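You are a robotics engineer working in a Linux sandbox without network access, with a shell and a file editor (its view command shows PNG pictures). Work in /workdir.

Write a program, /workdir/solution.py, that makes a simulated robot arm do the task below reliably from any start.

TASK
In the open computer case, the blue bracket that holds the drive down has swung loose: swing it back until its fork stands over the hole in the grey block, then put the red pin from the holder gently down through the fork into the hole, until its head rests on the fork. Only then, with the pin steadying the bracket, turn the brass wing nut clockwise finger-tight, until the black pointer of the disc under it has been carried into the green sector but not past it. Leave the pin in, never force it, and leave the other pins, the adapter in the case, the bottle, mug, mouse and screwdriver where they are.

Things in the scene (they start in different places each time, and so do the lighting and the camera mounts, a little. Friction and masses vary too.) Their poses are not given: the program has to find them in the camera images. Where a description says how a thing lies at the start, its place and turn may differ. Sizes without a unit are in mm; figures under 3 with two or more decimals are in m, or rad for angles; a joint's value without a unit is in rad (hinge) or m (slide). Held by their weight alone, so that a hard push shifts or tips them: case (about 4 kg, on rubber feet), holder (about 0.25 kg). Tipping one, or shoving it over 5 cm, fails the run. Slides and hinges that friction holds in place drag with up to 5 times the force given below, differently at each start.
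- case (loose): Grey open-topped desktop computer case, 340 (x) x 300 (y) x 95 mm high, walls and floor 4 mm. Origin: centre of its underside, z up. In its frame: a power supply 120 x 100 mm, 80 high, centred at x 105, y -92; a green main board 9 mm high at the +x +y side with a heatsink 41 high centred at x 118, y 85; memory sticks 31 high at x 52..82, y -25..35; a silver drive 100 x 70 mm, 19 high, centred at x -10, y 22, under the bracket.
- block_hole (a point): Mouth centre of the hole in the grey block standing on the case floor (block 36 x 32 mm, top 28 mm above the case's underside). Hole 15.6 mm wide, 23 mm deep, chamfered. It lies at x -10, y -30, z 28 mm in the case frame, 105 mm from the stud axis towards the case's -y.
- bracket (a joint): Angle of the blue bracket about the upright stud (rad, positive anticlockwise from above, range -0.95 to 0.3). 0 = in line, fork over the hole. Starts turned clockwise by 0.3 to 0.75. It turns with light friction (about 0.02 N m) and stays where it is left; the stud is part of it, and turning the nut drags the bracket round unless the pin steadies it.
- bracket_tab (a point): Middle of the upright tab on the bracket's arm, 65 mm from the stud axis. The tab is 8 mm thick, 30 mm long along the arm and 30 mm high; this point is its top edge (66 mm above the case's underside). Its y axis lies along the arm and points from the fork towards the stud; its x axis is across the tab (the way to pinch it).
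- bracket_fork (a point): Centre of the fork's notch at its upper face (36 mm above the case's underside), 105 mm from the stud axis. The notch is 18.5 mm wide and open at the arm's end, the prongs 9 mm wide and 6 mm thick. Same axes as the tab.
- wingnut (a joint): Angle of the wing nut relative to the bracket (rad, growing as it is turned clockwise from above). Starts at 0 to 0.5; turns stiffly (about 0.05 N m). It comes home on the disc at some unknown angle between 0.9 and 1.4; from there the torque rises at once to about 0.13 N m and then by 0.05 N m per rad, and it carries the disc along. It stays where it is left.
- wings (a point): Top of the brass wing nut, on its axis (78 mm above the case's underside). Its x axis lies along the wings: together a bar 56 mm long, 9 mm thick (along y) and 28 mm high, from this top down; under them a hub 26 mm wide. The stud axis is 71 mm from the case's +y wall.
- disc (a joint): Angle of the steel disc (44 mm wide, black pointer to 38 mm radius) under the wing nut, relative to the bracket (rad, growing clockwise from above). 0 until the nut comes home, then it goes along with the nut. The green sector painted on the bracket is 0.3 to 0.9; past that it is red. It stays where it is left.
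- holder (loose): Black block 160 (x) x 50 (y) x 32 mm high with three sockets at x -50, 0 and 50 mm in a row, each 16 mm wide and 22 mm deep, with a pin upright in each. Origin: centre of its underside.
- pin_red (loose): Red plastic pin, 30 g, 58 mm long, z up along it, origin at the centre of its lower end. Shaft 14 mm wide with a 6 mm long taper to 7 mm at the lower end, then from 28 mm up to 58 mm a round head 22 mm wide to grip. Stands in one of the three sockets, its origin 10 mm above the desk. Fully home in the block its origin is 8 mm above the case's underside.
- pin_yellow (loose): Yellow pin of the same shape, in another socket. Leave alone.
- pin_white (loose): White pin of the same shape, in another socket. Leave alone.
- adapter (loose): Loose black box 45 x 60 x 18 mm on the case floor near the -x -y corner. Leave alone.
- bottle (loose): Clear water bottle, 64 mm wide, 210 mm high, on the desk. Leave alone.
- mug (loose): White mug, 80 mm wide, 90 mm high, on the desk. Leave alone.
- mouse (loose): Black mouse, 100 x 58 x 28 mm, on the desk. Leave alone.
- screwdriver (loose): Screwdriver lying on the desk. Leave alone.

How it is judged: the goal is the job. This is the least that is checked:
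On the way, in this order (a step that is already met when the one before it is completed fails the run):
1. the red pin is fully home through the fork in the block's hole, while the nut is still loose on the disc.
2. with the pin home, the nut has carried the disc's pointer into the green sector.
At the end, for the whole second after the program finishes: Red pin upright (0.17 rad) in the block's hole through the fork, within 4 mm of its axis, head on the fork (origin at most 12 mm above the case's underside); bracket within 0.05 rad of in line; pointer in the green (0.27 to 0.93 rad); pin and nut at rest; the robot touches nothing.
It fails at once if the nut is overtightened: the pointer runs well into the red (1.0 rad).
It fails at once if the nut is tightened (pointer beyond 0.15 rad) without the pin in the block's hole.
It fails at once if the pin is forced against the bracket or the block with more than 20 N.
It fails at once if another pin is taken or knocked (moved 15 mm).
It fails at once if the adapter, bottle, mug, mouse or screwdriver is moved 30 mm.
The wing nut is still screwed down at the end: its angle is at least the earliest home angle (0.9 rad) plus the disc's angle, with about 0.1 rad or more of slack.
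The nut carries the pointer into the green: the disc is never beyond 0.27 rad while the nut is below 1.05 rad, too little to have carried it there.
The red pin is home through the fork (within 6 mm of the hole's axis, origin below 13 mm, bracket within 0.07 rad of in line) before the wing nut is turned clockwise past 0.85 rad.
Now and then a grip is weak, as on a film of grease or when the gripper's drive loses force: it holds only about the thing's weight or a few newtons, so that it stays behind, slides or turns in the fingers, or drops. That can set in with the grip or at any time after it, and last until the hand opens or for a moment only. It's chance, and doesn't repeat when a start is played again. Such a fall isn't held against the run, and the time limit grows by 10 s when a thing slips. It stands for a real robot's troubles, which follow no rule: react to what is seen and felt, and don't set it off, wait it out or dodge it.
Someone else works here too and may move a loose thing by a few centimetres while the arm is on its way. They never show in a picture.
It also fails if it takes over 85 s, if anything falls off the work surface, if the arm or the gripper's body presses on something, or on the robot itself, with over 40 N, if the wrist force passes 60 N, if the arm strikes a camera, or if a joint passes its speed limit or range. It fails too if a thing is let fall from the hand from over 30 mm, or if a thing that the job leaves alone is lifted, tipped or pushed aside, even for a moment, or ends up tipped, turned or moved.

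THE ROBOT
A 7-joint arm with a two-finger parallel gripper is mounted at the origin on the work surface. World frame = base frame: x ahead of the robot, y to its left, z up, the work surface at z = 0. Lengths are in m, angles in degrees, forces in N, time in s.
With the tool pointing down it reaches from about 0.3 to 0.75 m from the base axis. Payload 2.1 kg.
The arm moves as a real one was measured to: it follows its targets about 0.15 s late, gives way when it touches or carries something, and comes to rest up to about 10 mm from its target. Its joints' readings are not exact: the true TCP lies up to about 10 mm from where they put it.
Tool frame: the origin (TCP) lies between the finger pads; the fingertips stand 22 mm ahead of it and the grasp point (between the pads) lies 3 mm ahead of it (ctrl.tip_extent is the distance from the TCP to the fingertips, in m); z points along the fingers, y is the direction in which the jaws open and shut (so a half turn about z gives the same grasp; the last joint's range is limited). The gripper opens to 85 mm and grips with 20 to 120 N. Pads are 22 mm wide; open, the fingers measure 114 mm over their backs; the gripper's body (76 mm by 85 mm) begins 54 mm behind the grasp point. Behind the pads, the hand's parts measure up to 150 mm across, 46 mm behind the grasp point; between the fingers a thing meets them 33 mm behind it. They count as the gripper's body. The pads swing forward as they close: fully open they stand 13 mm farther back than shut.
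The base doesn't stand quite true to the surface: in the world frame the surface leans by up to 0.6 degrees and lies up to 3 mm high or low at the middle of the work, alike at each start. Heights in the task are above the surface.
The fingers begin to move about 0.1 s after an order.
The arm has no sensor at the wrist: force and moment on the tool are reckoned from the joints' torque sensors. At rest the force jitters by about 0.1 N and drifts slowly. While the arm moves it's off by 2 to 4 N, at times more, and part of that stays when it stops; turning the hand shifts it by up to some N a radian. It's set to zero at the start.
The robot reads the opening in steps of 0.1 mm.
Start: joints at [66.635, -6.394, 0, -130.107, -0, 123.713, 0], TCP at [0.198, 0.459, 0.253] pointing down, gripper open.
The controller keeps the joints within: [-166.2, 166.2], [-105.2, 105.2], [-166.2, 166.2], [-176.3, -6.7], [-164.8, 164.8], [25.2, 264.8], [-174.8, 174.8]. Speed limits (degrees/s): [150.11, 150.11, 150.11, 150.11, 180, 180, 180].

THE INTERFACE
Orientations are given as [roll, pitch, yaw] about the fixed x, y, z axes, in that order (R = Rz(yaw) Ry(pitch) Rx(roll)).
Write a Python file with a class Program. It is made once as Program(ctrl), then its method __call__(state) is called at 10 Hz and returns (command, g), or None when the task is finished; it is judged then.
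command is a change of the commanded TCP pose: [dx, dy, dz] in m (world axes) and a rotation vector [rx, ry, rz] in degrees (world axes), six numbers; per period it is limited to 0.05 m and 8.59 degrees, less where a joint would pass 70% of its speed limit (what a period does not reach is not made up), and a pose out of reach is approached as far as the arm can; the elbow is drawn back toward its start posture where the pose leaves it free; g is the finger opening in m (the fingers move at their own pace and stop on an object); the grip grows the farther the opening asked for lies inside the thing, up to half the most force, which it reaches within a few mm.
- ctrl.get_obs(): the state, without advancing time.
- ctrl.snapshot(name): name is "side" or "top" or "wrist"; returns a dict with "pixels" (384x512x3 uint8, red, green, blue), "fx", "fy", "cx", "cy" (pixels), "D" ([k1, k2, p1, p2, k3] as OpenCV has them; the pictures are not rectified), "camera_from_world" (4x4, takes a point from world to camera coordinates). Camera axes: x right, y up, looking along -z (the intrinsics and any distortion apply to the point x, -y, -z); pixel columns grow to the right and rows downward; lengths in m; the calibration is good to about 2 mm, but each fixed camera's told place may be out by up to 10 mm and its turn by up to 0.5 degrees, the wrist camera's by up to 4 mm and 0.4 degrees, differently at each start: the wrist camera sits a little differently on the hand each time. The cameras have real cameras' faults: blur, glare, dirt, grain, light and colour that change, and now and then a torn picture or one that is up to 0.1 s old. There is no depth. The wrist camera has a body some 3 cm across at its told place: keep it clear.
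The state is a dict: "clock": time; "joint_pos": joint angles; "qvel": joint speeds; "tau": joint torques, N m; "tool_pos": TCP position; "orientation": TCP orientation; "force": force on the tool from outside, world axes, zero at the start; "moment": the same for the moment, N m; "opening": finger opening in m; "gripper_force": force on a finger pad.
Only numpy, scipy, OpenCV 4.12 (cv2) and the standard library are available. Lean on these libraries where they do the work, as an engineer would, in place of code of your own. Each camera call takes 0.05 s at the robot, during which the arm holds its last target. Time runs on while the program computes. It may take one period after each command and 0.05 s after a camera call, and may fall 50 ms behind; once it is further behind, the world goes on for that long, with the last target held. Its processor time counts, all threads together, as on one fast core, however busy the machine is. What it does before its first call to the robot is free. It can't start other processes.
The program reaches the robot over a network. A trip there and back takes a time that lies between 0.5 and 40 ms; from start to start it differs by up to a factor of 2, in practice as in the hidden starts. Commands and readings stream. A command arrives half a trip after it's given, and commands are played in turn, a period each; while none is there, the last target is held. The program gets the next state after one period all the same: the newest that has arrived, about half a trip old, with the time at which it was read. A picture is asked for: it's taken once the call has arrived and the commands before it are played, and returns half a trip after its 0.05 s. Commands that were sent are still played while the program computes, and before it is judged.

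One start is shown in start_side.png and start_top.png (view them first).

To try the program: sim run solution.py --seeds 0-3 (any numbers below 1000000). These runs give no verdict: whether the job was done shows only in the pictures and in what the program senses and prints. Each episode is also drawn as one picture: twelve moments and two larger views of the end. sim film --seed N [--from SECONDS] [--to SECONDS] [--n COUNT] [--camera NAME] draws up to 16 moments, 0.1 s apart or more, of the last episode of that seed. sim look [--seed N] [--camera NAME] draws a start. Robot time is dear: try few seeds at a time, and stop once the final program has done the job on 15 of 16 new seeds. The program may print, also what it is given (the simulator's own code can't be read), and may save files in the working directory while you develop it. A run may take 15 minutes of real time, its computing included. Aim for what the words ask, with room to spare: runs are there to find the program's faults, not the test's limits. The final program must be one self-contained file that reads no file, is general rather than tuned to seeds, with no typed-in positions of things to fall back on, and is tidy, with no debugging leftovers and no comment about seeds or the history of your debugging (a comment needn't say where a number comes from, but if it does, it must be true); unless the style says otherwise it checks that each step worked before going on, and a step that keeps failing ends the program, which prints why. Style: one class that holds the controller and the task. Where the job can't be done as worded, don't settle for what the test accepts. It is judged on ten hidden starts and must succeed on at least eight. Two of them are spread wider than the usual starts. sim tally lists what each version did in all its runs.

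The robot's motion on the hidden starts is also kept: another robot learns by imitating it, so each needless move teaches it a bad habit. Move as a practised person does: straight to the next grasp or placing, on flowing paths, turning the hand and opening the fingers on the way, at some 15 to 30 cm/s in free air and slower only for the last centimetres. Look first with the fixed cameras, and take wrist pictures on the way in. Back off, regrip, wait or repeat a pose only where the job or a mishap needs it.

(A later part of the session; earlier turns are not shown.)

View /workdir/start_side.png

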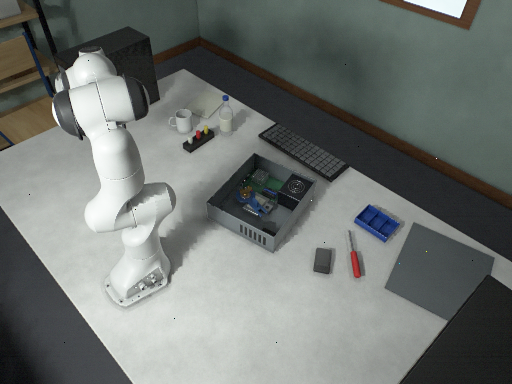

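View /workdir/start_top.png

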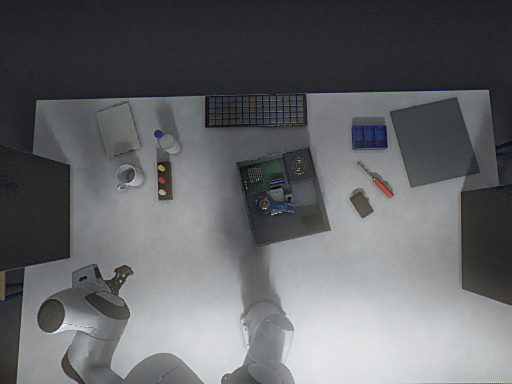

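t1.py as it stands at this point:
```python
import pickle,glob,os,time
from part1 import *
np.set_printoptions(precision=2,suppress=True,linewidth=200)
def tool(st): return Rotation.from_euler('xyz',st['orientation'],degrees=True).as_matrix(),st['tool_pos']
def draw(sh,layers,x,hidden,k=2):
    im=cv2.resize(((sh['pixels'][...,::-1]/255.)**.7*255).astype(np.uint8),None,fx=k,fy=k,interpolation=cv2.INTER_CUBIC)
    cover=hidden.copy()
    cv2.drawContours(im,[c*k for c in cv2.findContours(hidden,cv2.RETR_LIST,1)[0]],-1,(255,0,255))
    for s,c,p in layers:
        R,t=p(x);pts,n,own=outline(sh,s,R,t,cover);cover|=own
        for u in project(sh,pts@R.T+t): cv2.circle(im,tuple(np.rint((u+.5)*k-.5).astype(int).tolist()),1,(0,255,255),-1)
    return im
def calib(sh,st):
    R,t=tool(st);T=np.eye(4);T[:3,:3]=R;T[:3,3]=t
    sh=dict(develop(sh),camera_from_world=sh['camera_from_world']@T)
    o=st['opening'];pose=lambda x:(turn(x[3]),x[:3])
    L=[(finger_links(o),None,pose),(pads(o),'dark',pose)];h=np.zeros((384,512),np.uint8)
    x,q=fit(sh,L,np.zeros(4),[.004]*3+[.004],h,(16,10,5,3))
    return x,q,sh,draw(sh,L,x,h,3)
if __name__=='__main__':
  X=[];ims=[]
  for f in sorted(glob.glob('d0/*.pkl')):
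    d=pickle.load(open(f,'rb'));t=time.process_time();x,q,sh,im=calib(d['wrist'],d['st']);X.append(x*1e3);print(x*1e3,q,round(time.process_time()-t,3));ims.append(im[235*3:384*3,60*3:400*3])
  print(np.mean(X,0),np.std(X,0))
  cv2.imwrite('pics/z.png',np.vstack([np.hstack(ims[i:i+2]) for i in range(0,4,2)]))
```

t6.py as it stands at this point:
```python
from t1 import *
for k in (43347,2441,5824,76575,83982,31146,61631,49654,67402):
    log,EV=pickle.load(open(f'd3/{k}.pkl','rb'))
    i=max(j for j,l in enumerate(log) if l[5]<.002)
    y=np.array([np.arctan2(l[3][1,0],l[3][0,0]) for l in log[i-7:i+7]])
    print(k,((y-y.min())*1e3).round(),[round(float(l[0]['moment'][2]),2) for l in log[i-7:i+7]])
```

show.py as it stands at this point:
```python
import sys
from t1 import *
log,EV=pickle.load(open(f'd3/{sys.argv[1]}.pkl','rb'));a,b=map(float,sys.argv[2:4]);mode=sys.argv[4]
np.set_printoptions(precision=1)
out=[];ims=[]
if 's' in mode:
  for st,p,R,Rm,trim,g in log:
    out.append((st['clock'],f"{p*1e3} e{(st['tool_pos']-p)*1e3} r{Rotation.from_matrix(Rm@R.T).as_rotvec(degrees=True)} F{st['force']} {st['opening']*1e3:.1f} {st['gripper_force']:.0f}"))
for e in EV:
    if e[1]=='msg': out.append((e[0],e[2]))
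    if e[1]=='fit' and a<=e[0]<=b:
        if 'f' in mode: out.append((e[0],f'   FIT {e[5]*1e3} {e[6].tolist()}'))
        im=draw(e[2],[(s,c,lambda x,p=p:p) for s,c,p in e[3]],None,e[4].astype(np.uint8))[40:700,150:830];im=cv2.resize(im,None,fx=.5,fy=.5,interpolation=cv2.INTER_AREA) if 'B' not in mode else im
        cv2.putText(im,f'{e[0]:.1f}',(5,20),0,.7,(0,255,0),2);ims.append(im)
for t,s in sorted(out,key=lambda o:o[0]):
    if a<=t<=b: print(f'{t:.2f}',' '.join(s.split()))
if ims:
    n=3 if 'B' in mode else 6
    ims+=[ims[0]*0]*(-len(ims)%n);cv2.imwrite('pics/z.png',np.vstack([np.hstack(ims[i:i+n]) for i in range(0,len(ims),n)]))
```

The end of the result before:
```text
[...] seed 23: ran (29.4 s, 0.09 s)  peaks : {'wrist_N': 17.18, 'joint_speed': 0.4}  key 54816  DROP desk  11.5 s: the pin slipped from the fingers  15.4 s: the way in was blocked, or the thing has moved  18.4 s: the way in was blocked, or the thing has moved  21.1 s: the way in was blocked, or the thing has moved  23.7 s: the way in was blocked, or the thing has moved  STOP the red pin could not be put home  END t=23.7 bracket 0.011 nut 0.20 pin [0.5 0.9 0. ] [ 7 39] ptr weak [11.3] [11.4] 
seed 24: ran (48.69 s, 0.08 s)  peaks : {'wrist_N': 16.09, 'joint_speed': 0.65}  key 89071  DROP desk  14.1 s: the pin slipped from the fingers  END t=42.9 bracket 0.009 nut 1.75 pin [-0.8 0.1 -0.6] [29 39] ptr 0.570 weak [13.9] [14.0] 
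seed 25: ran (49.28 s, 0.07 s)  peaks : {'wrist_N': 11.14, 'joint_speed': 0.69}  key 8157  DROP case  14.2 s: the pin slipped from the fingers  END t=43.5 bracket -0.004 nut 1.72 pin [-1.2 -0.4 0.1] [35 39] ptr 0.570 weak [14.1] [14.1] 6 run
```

```bash
cd /workdir; python3 show.py 54816 11 16 sf | cut -c1-130| awk 'NR%3==0 || /FIT/'; python3 show.py 70695 10.7 14 f; python3 show.py 82097 13.3 15.2 f;  python3 show.py 65886 12 24 sf | awk 'NR%9==0 || /FIT/'| cut -c1-90 | head -20
cat > shots.py <<'E'
import sys
from t1 import *
rows=[]
for a in sys.argv[1:]:
    k,t=a.split(':');log,EV=pickle.load(open(f'd3/{k}.pkl','rb'))
    S=[e for e in EV if e[1]=='shot' and e[0]>=float(t)];ims=[]
    for i in (0,1,2,3,5):
        e=S[min(i,len(S)-1)];im=cv2.resize(e[3]['pixels'][...,::-1],(400,300));cv2.putText(im,f'{k} {e[0]:.1f}',(5,20),0,.6,(0,255,0),2);ims.append(im)
    rows.append(np.hstack(ims))
cv2.imwrite('pics/z.png',np.vstack(rows))
E
python3 shots.py 65886:12.6 70695:10.8 82097:13.4 54816:11.5
```

View /workdir/pics/z.png

```text
11.22 [490.6 187.4 205. ] e[13. 70.7 -2.3] r[-1.2 -0.7 -6.5] F[-0.1 -0.3 0.1] 25.9 0
11.53 [488.5 129.4 205. ] e[ 5.4 41.1 -1.9] r[-1.3 0.6 -4.6] F[ 0.8 2. -0.3] 16.4 0
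11.82 [488.5 129.4 205. ] e[ -1.4 -12.4 -0.3] r[-0.3 0.2 -1. ] F[-0.1 -0.3 0.6] 38.6 0
12.21 [495.8 134.4 199.1] e[-10.7 -3.5 6.1] r[-0. -0.3 -2.2] F[-0.5 -0.1 -0.1] 42.0 0
12.21 FIT [ 515. 161.7 7.7 1661.9 1576. ] [[50, 50]]
12.21 FIT [ 509.7 184.3 9.1 4995.9 1573.7] [[27, 53]]
12.38 [503.5 144.3 192.5] e[-15.8 -11.9 14. ] r[ 0.2 -0.7 -7.4] F[-0.8 1.3 -0.4] 40.0 0
12.58 FIT [ 515.7 164. 7. 1684.4 1575.5] [[50, 52]]
12.96 [515.6 163.8 121.2] e[-0.5 -0.3 27.5] r[ 0.7 -0.4 -19.7] F[-1.1 2.2 0.6] 40.0 0
12.96 FIT [ 513.8 163.1 6.7 1710.6 1574.2] [[26, 62]]
12.96 FIT [ 513.4 162.5 6.8 1701. 1569.7] [[26, 62]]
12.96 FIT [ 508.9 180.8 7. 4976.8 1571.9] [[23, 65]]
13.33 [514. 164. 99.3] e[ 4.5 1.3 16.9] r[ 0.9 -0.2 -4.2] F[-2.5 2.4 0.5] 40.0 0
13.33 FIT [ 512.9 164.1 5.5 1681.1 1567.7] [[63, 68]]
13.61 [513.1 164.1 70.9] e[ 4.9 1.3 43.7] r[ 1. -0.2 -0.4] F[-1.5 2.7 -0.2] 40.0 0
13.71 FIT [ 512.5 163.9 4.9 1665.1 1558.7] [[55, 73]]
13.88 [512.6 164. 50.4] e[-1.4 0.7 24. ] r[0.8 0.2 1. ] F[-2. 1.2 -0.4] 40.0 0
14.08 FIT [ 512.8 168.6 4.3 1675.7 1550. ] [[69, 88]]
14.47 [512.8 168.5 23.8] e[-1.8 -2.3 16.3] r[0.9 0. 0.7] F[-2. 3.4 2.1] 40.0 0
14.77 [512.8 168.6 18.8] e[-2.1 1.2 6.1] r[0.9 0.2 0.4] F[-2.7 2.1 -0.5] 40.0 0
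15.07 [512.8 168.6 18.8] e[-0.6 2.2 4.1] r[ 0.8 0.1 -0. ] F[-1.8 1.1 4.6] 40.0 2
15.37 [512.2 170.9 29.3] e[ 0. 0. -6.5] r[ 0.5 -0. -0.1] F[-2.8 2.7 8.6] 40.0 4
15.67 [512.2 170.9 93.9] e[ 0.4 1. -68.4] r[ 0.2 -0.4 -0.1] F[-2. 3.1 -1.8] 42.0 0
15.97 [512.2 170.9 140. ] e[ 7.5 4.2 -46.3] r[ 0.4 -1.7 -0.1] F[-1.2 2.9 -0.8] 42.0 0
11.31 FIT [ 507.3 192.5 53.9 -2766.3] [[19, 35], [31, 51]]
11.31 FIT [ 510.1 193.1 53. -2761.1] [[16, 35], [25, 51]]
11.31 FIT [ 506.7 191.5 53.8 -2780.9] [[18, 35], [34, 50]]
11.31 FIT [ 510.6 192. 53. -2767.3] [[21, 35], [20, 50]]
11.62 FIT [ 514.2 203.7 16.9 810.8 1567.6] [[22, 51]]
11.62 FIT [ 516.1 207.4 9.7 3975.3 1570.7] [[21, 51]]
12.00 FIT [ 512.4 200.5 15.2 747.3 1572.1] [[19, 54]]
12.00 FIT [ 515. 206.7 10.3 3899.1 1569.2] [[20, 54]]
12.38 FIT [ 522.7 205.2 13.4 -2509.2 1571.2] [[10, 65]]
12.38 FIT [ 512.9 198.8 15. 622.3 1572.4] [[19, 65]]
12.76 FIT [ 524.3 206.4 20.2 -2576.5 1573.8] [[21, 76]]
12.76 FIT [ 513.4 199. 18. 639.5 1573.4] [[24, 73]]
13.13 FIT [ 526.6 206.8 19.1 -2505.4 1573.6] [[13, 73]]
13.13 FIT [ 514.2 198.9 19.2 574.2 1563.9] [[28, 73]]
13.52 FIT [ 526. 206.5 22.2 -2603.1 1576. ] [[22, 75]]
13.52 FIT [ 514.8 199.1 19.3 573.8 1570.7] [[22, 72]]
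13.89 FIT [ 526.3 206.5 23.1 -2617.3 1576.9] [[24, 75]]
13.89 FIT [ 514.6 199. 19.4 588.1 1566.5] [[27, 73]]
13.39 FIT [ 492.8 35.4 0.7 61.6 70.6 -158. ] [[2, 5], [100, 118], [19, 19], [0, 7], [30, 31]]
13.98 FIT [ 492.3 36. 1. 71.1 78.3 -280. ] [[19, 34], [103, 116], [20, 20], [0, 7], [38, 40]]
13.98 pointer None
13.98 FIT [499.7 -68.8 52. ] [[0, 45]]
13.98 FIT [ 492.6 35.7 0.6 69.7 76.5 -345.6] [[15, 30], [102, 116], [20, 20], [0, 7], [39, 40]]
13.98 pointer None
13.98 FIT [499.7 -68.9 51.6] [[0, 45]]
14.85 FIT [ 527.8 -151.9 13.4 1493.8 1574.3] [[55, 59]]
14.85 FIT [ 529.8 -129. 13.2 4795.6 1572.3] [[24, 59]]
Traceback (most recent call last):
  File "/workdir/show.py", line 3, in <module>
    log,EV=pickle.load(open(f'd3/{sys.argv[1]}.pkl','rb'));a,b=map(float,sys.argv[2:4]);mode=sys.argv[4]
                       ~~~~^^^^^^^^^^^^^^^^^^^^^^^^^^^^^^
FileNotFoundError: [Errno 2] No such file or directory: 'd3/65886.pkl'
Traceback (most recent call last):
  File "/workdir/shots.py", line 5, in <module>
    k,t=a.split(':');log,EV=pickle.load(open(f'd3/{k}.pkl','rb'))
                                        ~~~~^^^^^^^^^^^^^^^^^^^^
FileNotFoundError: [Errno 2] No such file or directory: 'd3/65886.pkl'
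```

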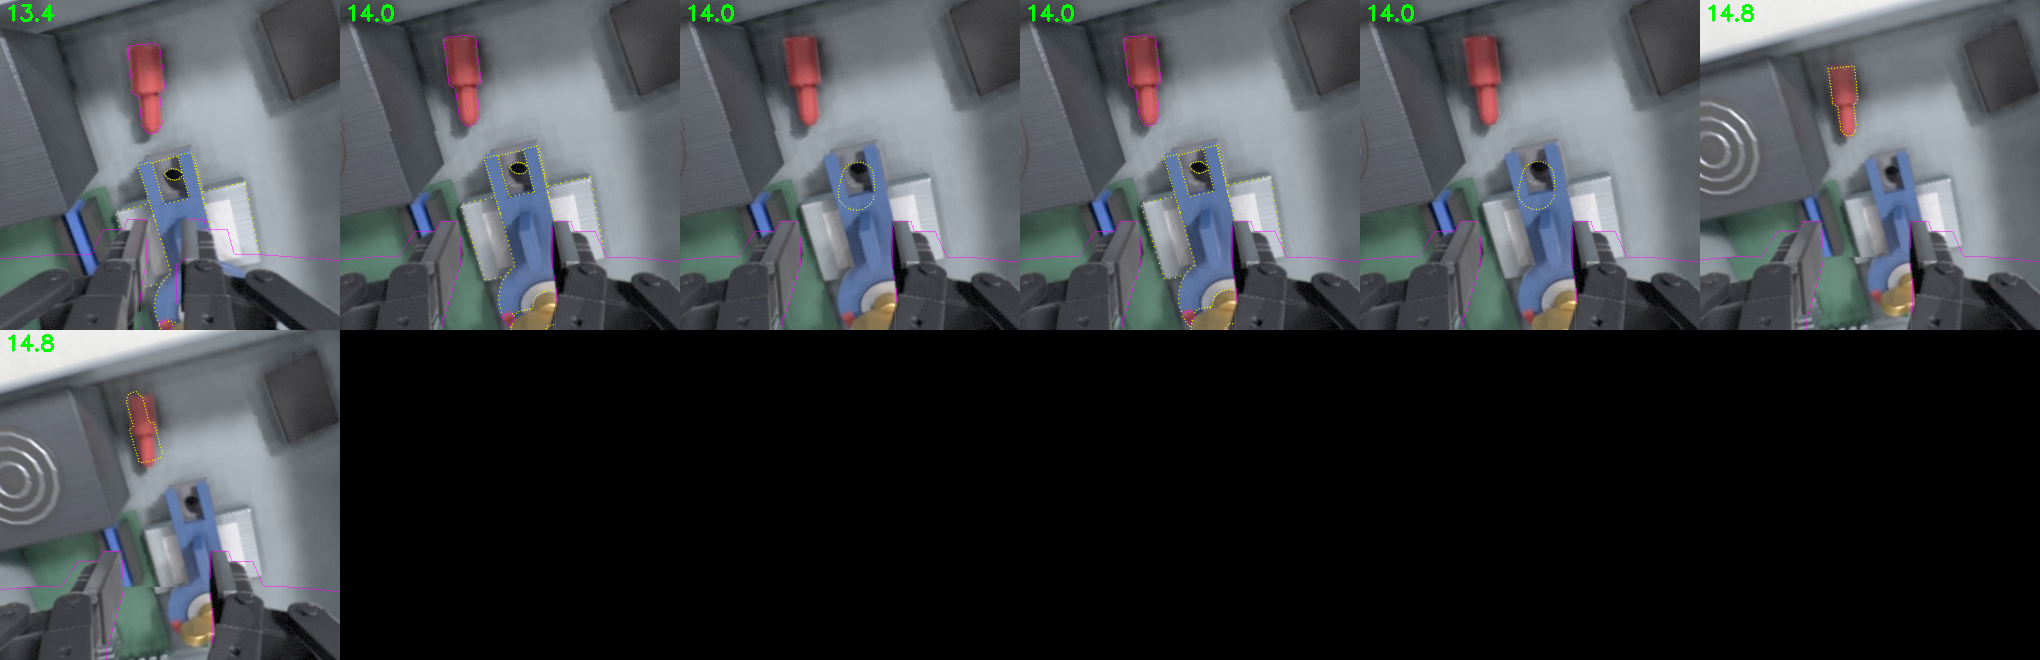

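```bash
cd /workdir; python3 shots.py 70695:10.8 89071:19 ; ls -t pics | grep '_20.png' | head -1; cp pics/$(ls -t pics | grep '_20.png' | head -1) pics/z1.png; python3 show.py 89071 19.5 34 s | cut -c1-110| awk 'NR%5==0'; python3 shots.py 70695:10.8 89071:26
```

View /workdir/pics/z.png

View /workdir/pics/z1.png

```text
film_72_20.png
19.97 [555.1 219. 24.6] e[0.9 0.8 0.4] r[ 0.3 -0.2 -0. ] F[1.6 0.7 1.2] 19.9 59
20.47 [555.1 219. 68.6] e[ -2.1 -1.2 -38.8] r[ 0.2 -0.4 0.8] F[ 1.6 1.5 -2.7] 19.9 59
21.05 [531.7 219.7 197.6] e[ 21. 0.3 -64.1] r[ 1. -1.2 -1.3] F[ 1.5 1.1 -3. ] 19.9 59
21.55 [387.7 224.1 204.2] e[85.7 5.5 0.8] r[-0.1 1.9 -1.8] F[0.4 0.6 0.3] 19.9 59
22.05 [330.2 225.9 115.6] e[ 3.2 3.3 60.1] r[-1.5 1.9 -1.7] F[0.5 1.8 0.9] 19.9 59
22.55 [330.1 225.9 60.7] e[-2.5 3.2 23.1] r[-0.3 -0.3 -0.5] F[ 0.8 1.2 -0.3] 19.9 59
23.05 [330.1 225.9 38.7] e[-1.3 1.2 10.7] r[-0. -0.4 -0.2] F[1.3 1.3 0.8] 19.9 59
23.55 [330.1 225.9 27.9] e[-1.6 -0.1 6.6] r[ 0.1 -0.3 -0.4] F[-0.2 1.9 1.7] 19.9 59
24.05 [329.8 225.4 22.1] e[-0.5 -0.7 2.3] r[ 0.1 -0.3 -0.2] F[-4.6 0.2 17.9] 19.9 62
24.55 [329.3 226.5 26.4] e[-1.1 -2.8 -2.9] r[7.9 5.1 0.1] F[2.2 3.8 1. ] 34.0 1
25.05 [324.5 233.5 25.3] e[-12.2 -1.9 3. ] r[16.4 11.6 0.7] F[ 0.8 0.4 -1.8] 34.0 0
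25.55 [323.8 234.6 24.7] e[ 1.1 2. -2.3] r[ 1.6 1.6 -0.8] F[-1.4 0.4 3.8] 34.0 2
26.05 [323.8 234.6 24.7] e[ 3.5 -0.4 -0.7] r[ 0.4 0.5 -0.8] F[0.1 2.4 1.1] 19.9 59
26.55 [323.8 234.6 68.6] e[ 1.1 -0.8 -40.4] r[-0.6 -0.2 -0.3] F[ 1. 2. -1.5] 19.9 59
27.13 [334.9 219.3 195.3] e[ -4.7 19.9 -64.2] r[-13.5 -3. 7.2] F[-0.1 1.5 -2.5] 19.9 59
27.63 [398. 89.9 201.6] e[-25.8 59. 6. ] r[-17.4 -0.5 6.5] F[ 1. 0.9 -0.8] 19.9 59
28.13 [461.3 -40.5 201.6] e[-32.3 62.6 -1.5] r[-15.9 -0.7 8. ] F[ 1. 0.2 -0.9] 19.9 59
28.71 [ 509. -140. 172.] e[-15.3 9.1 26.7] r[-13.8 -2.9 5.6] F[ 1.6 -4.9 -1.5] 19.9 59
29.29 [ 507.3 -144.1 124.8] e[-4.6 -5.4 13. ] r[-4.3 -1.1 3.2] F[ 0.9 -1.4 -1. ] 19.9 59
29.95 [ 507.2 -143.7 102.6] e[-1.8 -1.4 16.2] r[-0.4 -1.1 2.2] F[1.4 0.5 0.2] 19.9 59
30.45 [ 507.2 -143.7 90.2] e[0.2 0.2 6.6] r[ 0.3 -0.5 0.6] F[-0.4 -1.4 0.6] 19.9 59
30.95 [ 507.2 -143.7 79.2] e[ 0.4 -0. 8.4] r[ 0.4 -0.2 -0.1] F[ 1.2 -1.7 -0.1] 19.9 59
31.45 [ 507.2 -143.7 68.2] e[-0.1 1.1 9.1] r[ 0.5 0.2 -0.6] F[ 1.7 -1.8 -0.7] 19.9 59
31.95 [ 507.2 -143.7 57.2] e[-0.5 0.5 9.7] r[ 0.5 0.4 -1.2] F[ 2. -1.2 1.5] 19.9 59
32.53 [ 507.1 -143.5 52.2] e[0.3 0.3 9. ] r[ 0.7 0.3 -1.3] F[-2.2 -1.9 8.1] 19.9 59
33.03 [ 507.1 -143.5 84.1] e[ -1.4 0.8 -26.8] r[ 0.8 0.5 -1.2] F[-0.7 -2. -0.4] 38.0 0
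33.53 [ 507.6 -135.7 134.1] e[ 4.3 -4.8 -25.8] r[ 10.3 0.6 -17.9] F[ 0.4 -1.5 0.5] 34.0 0
```

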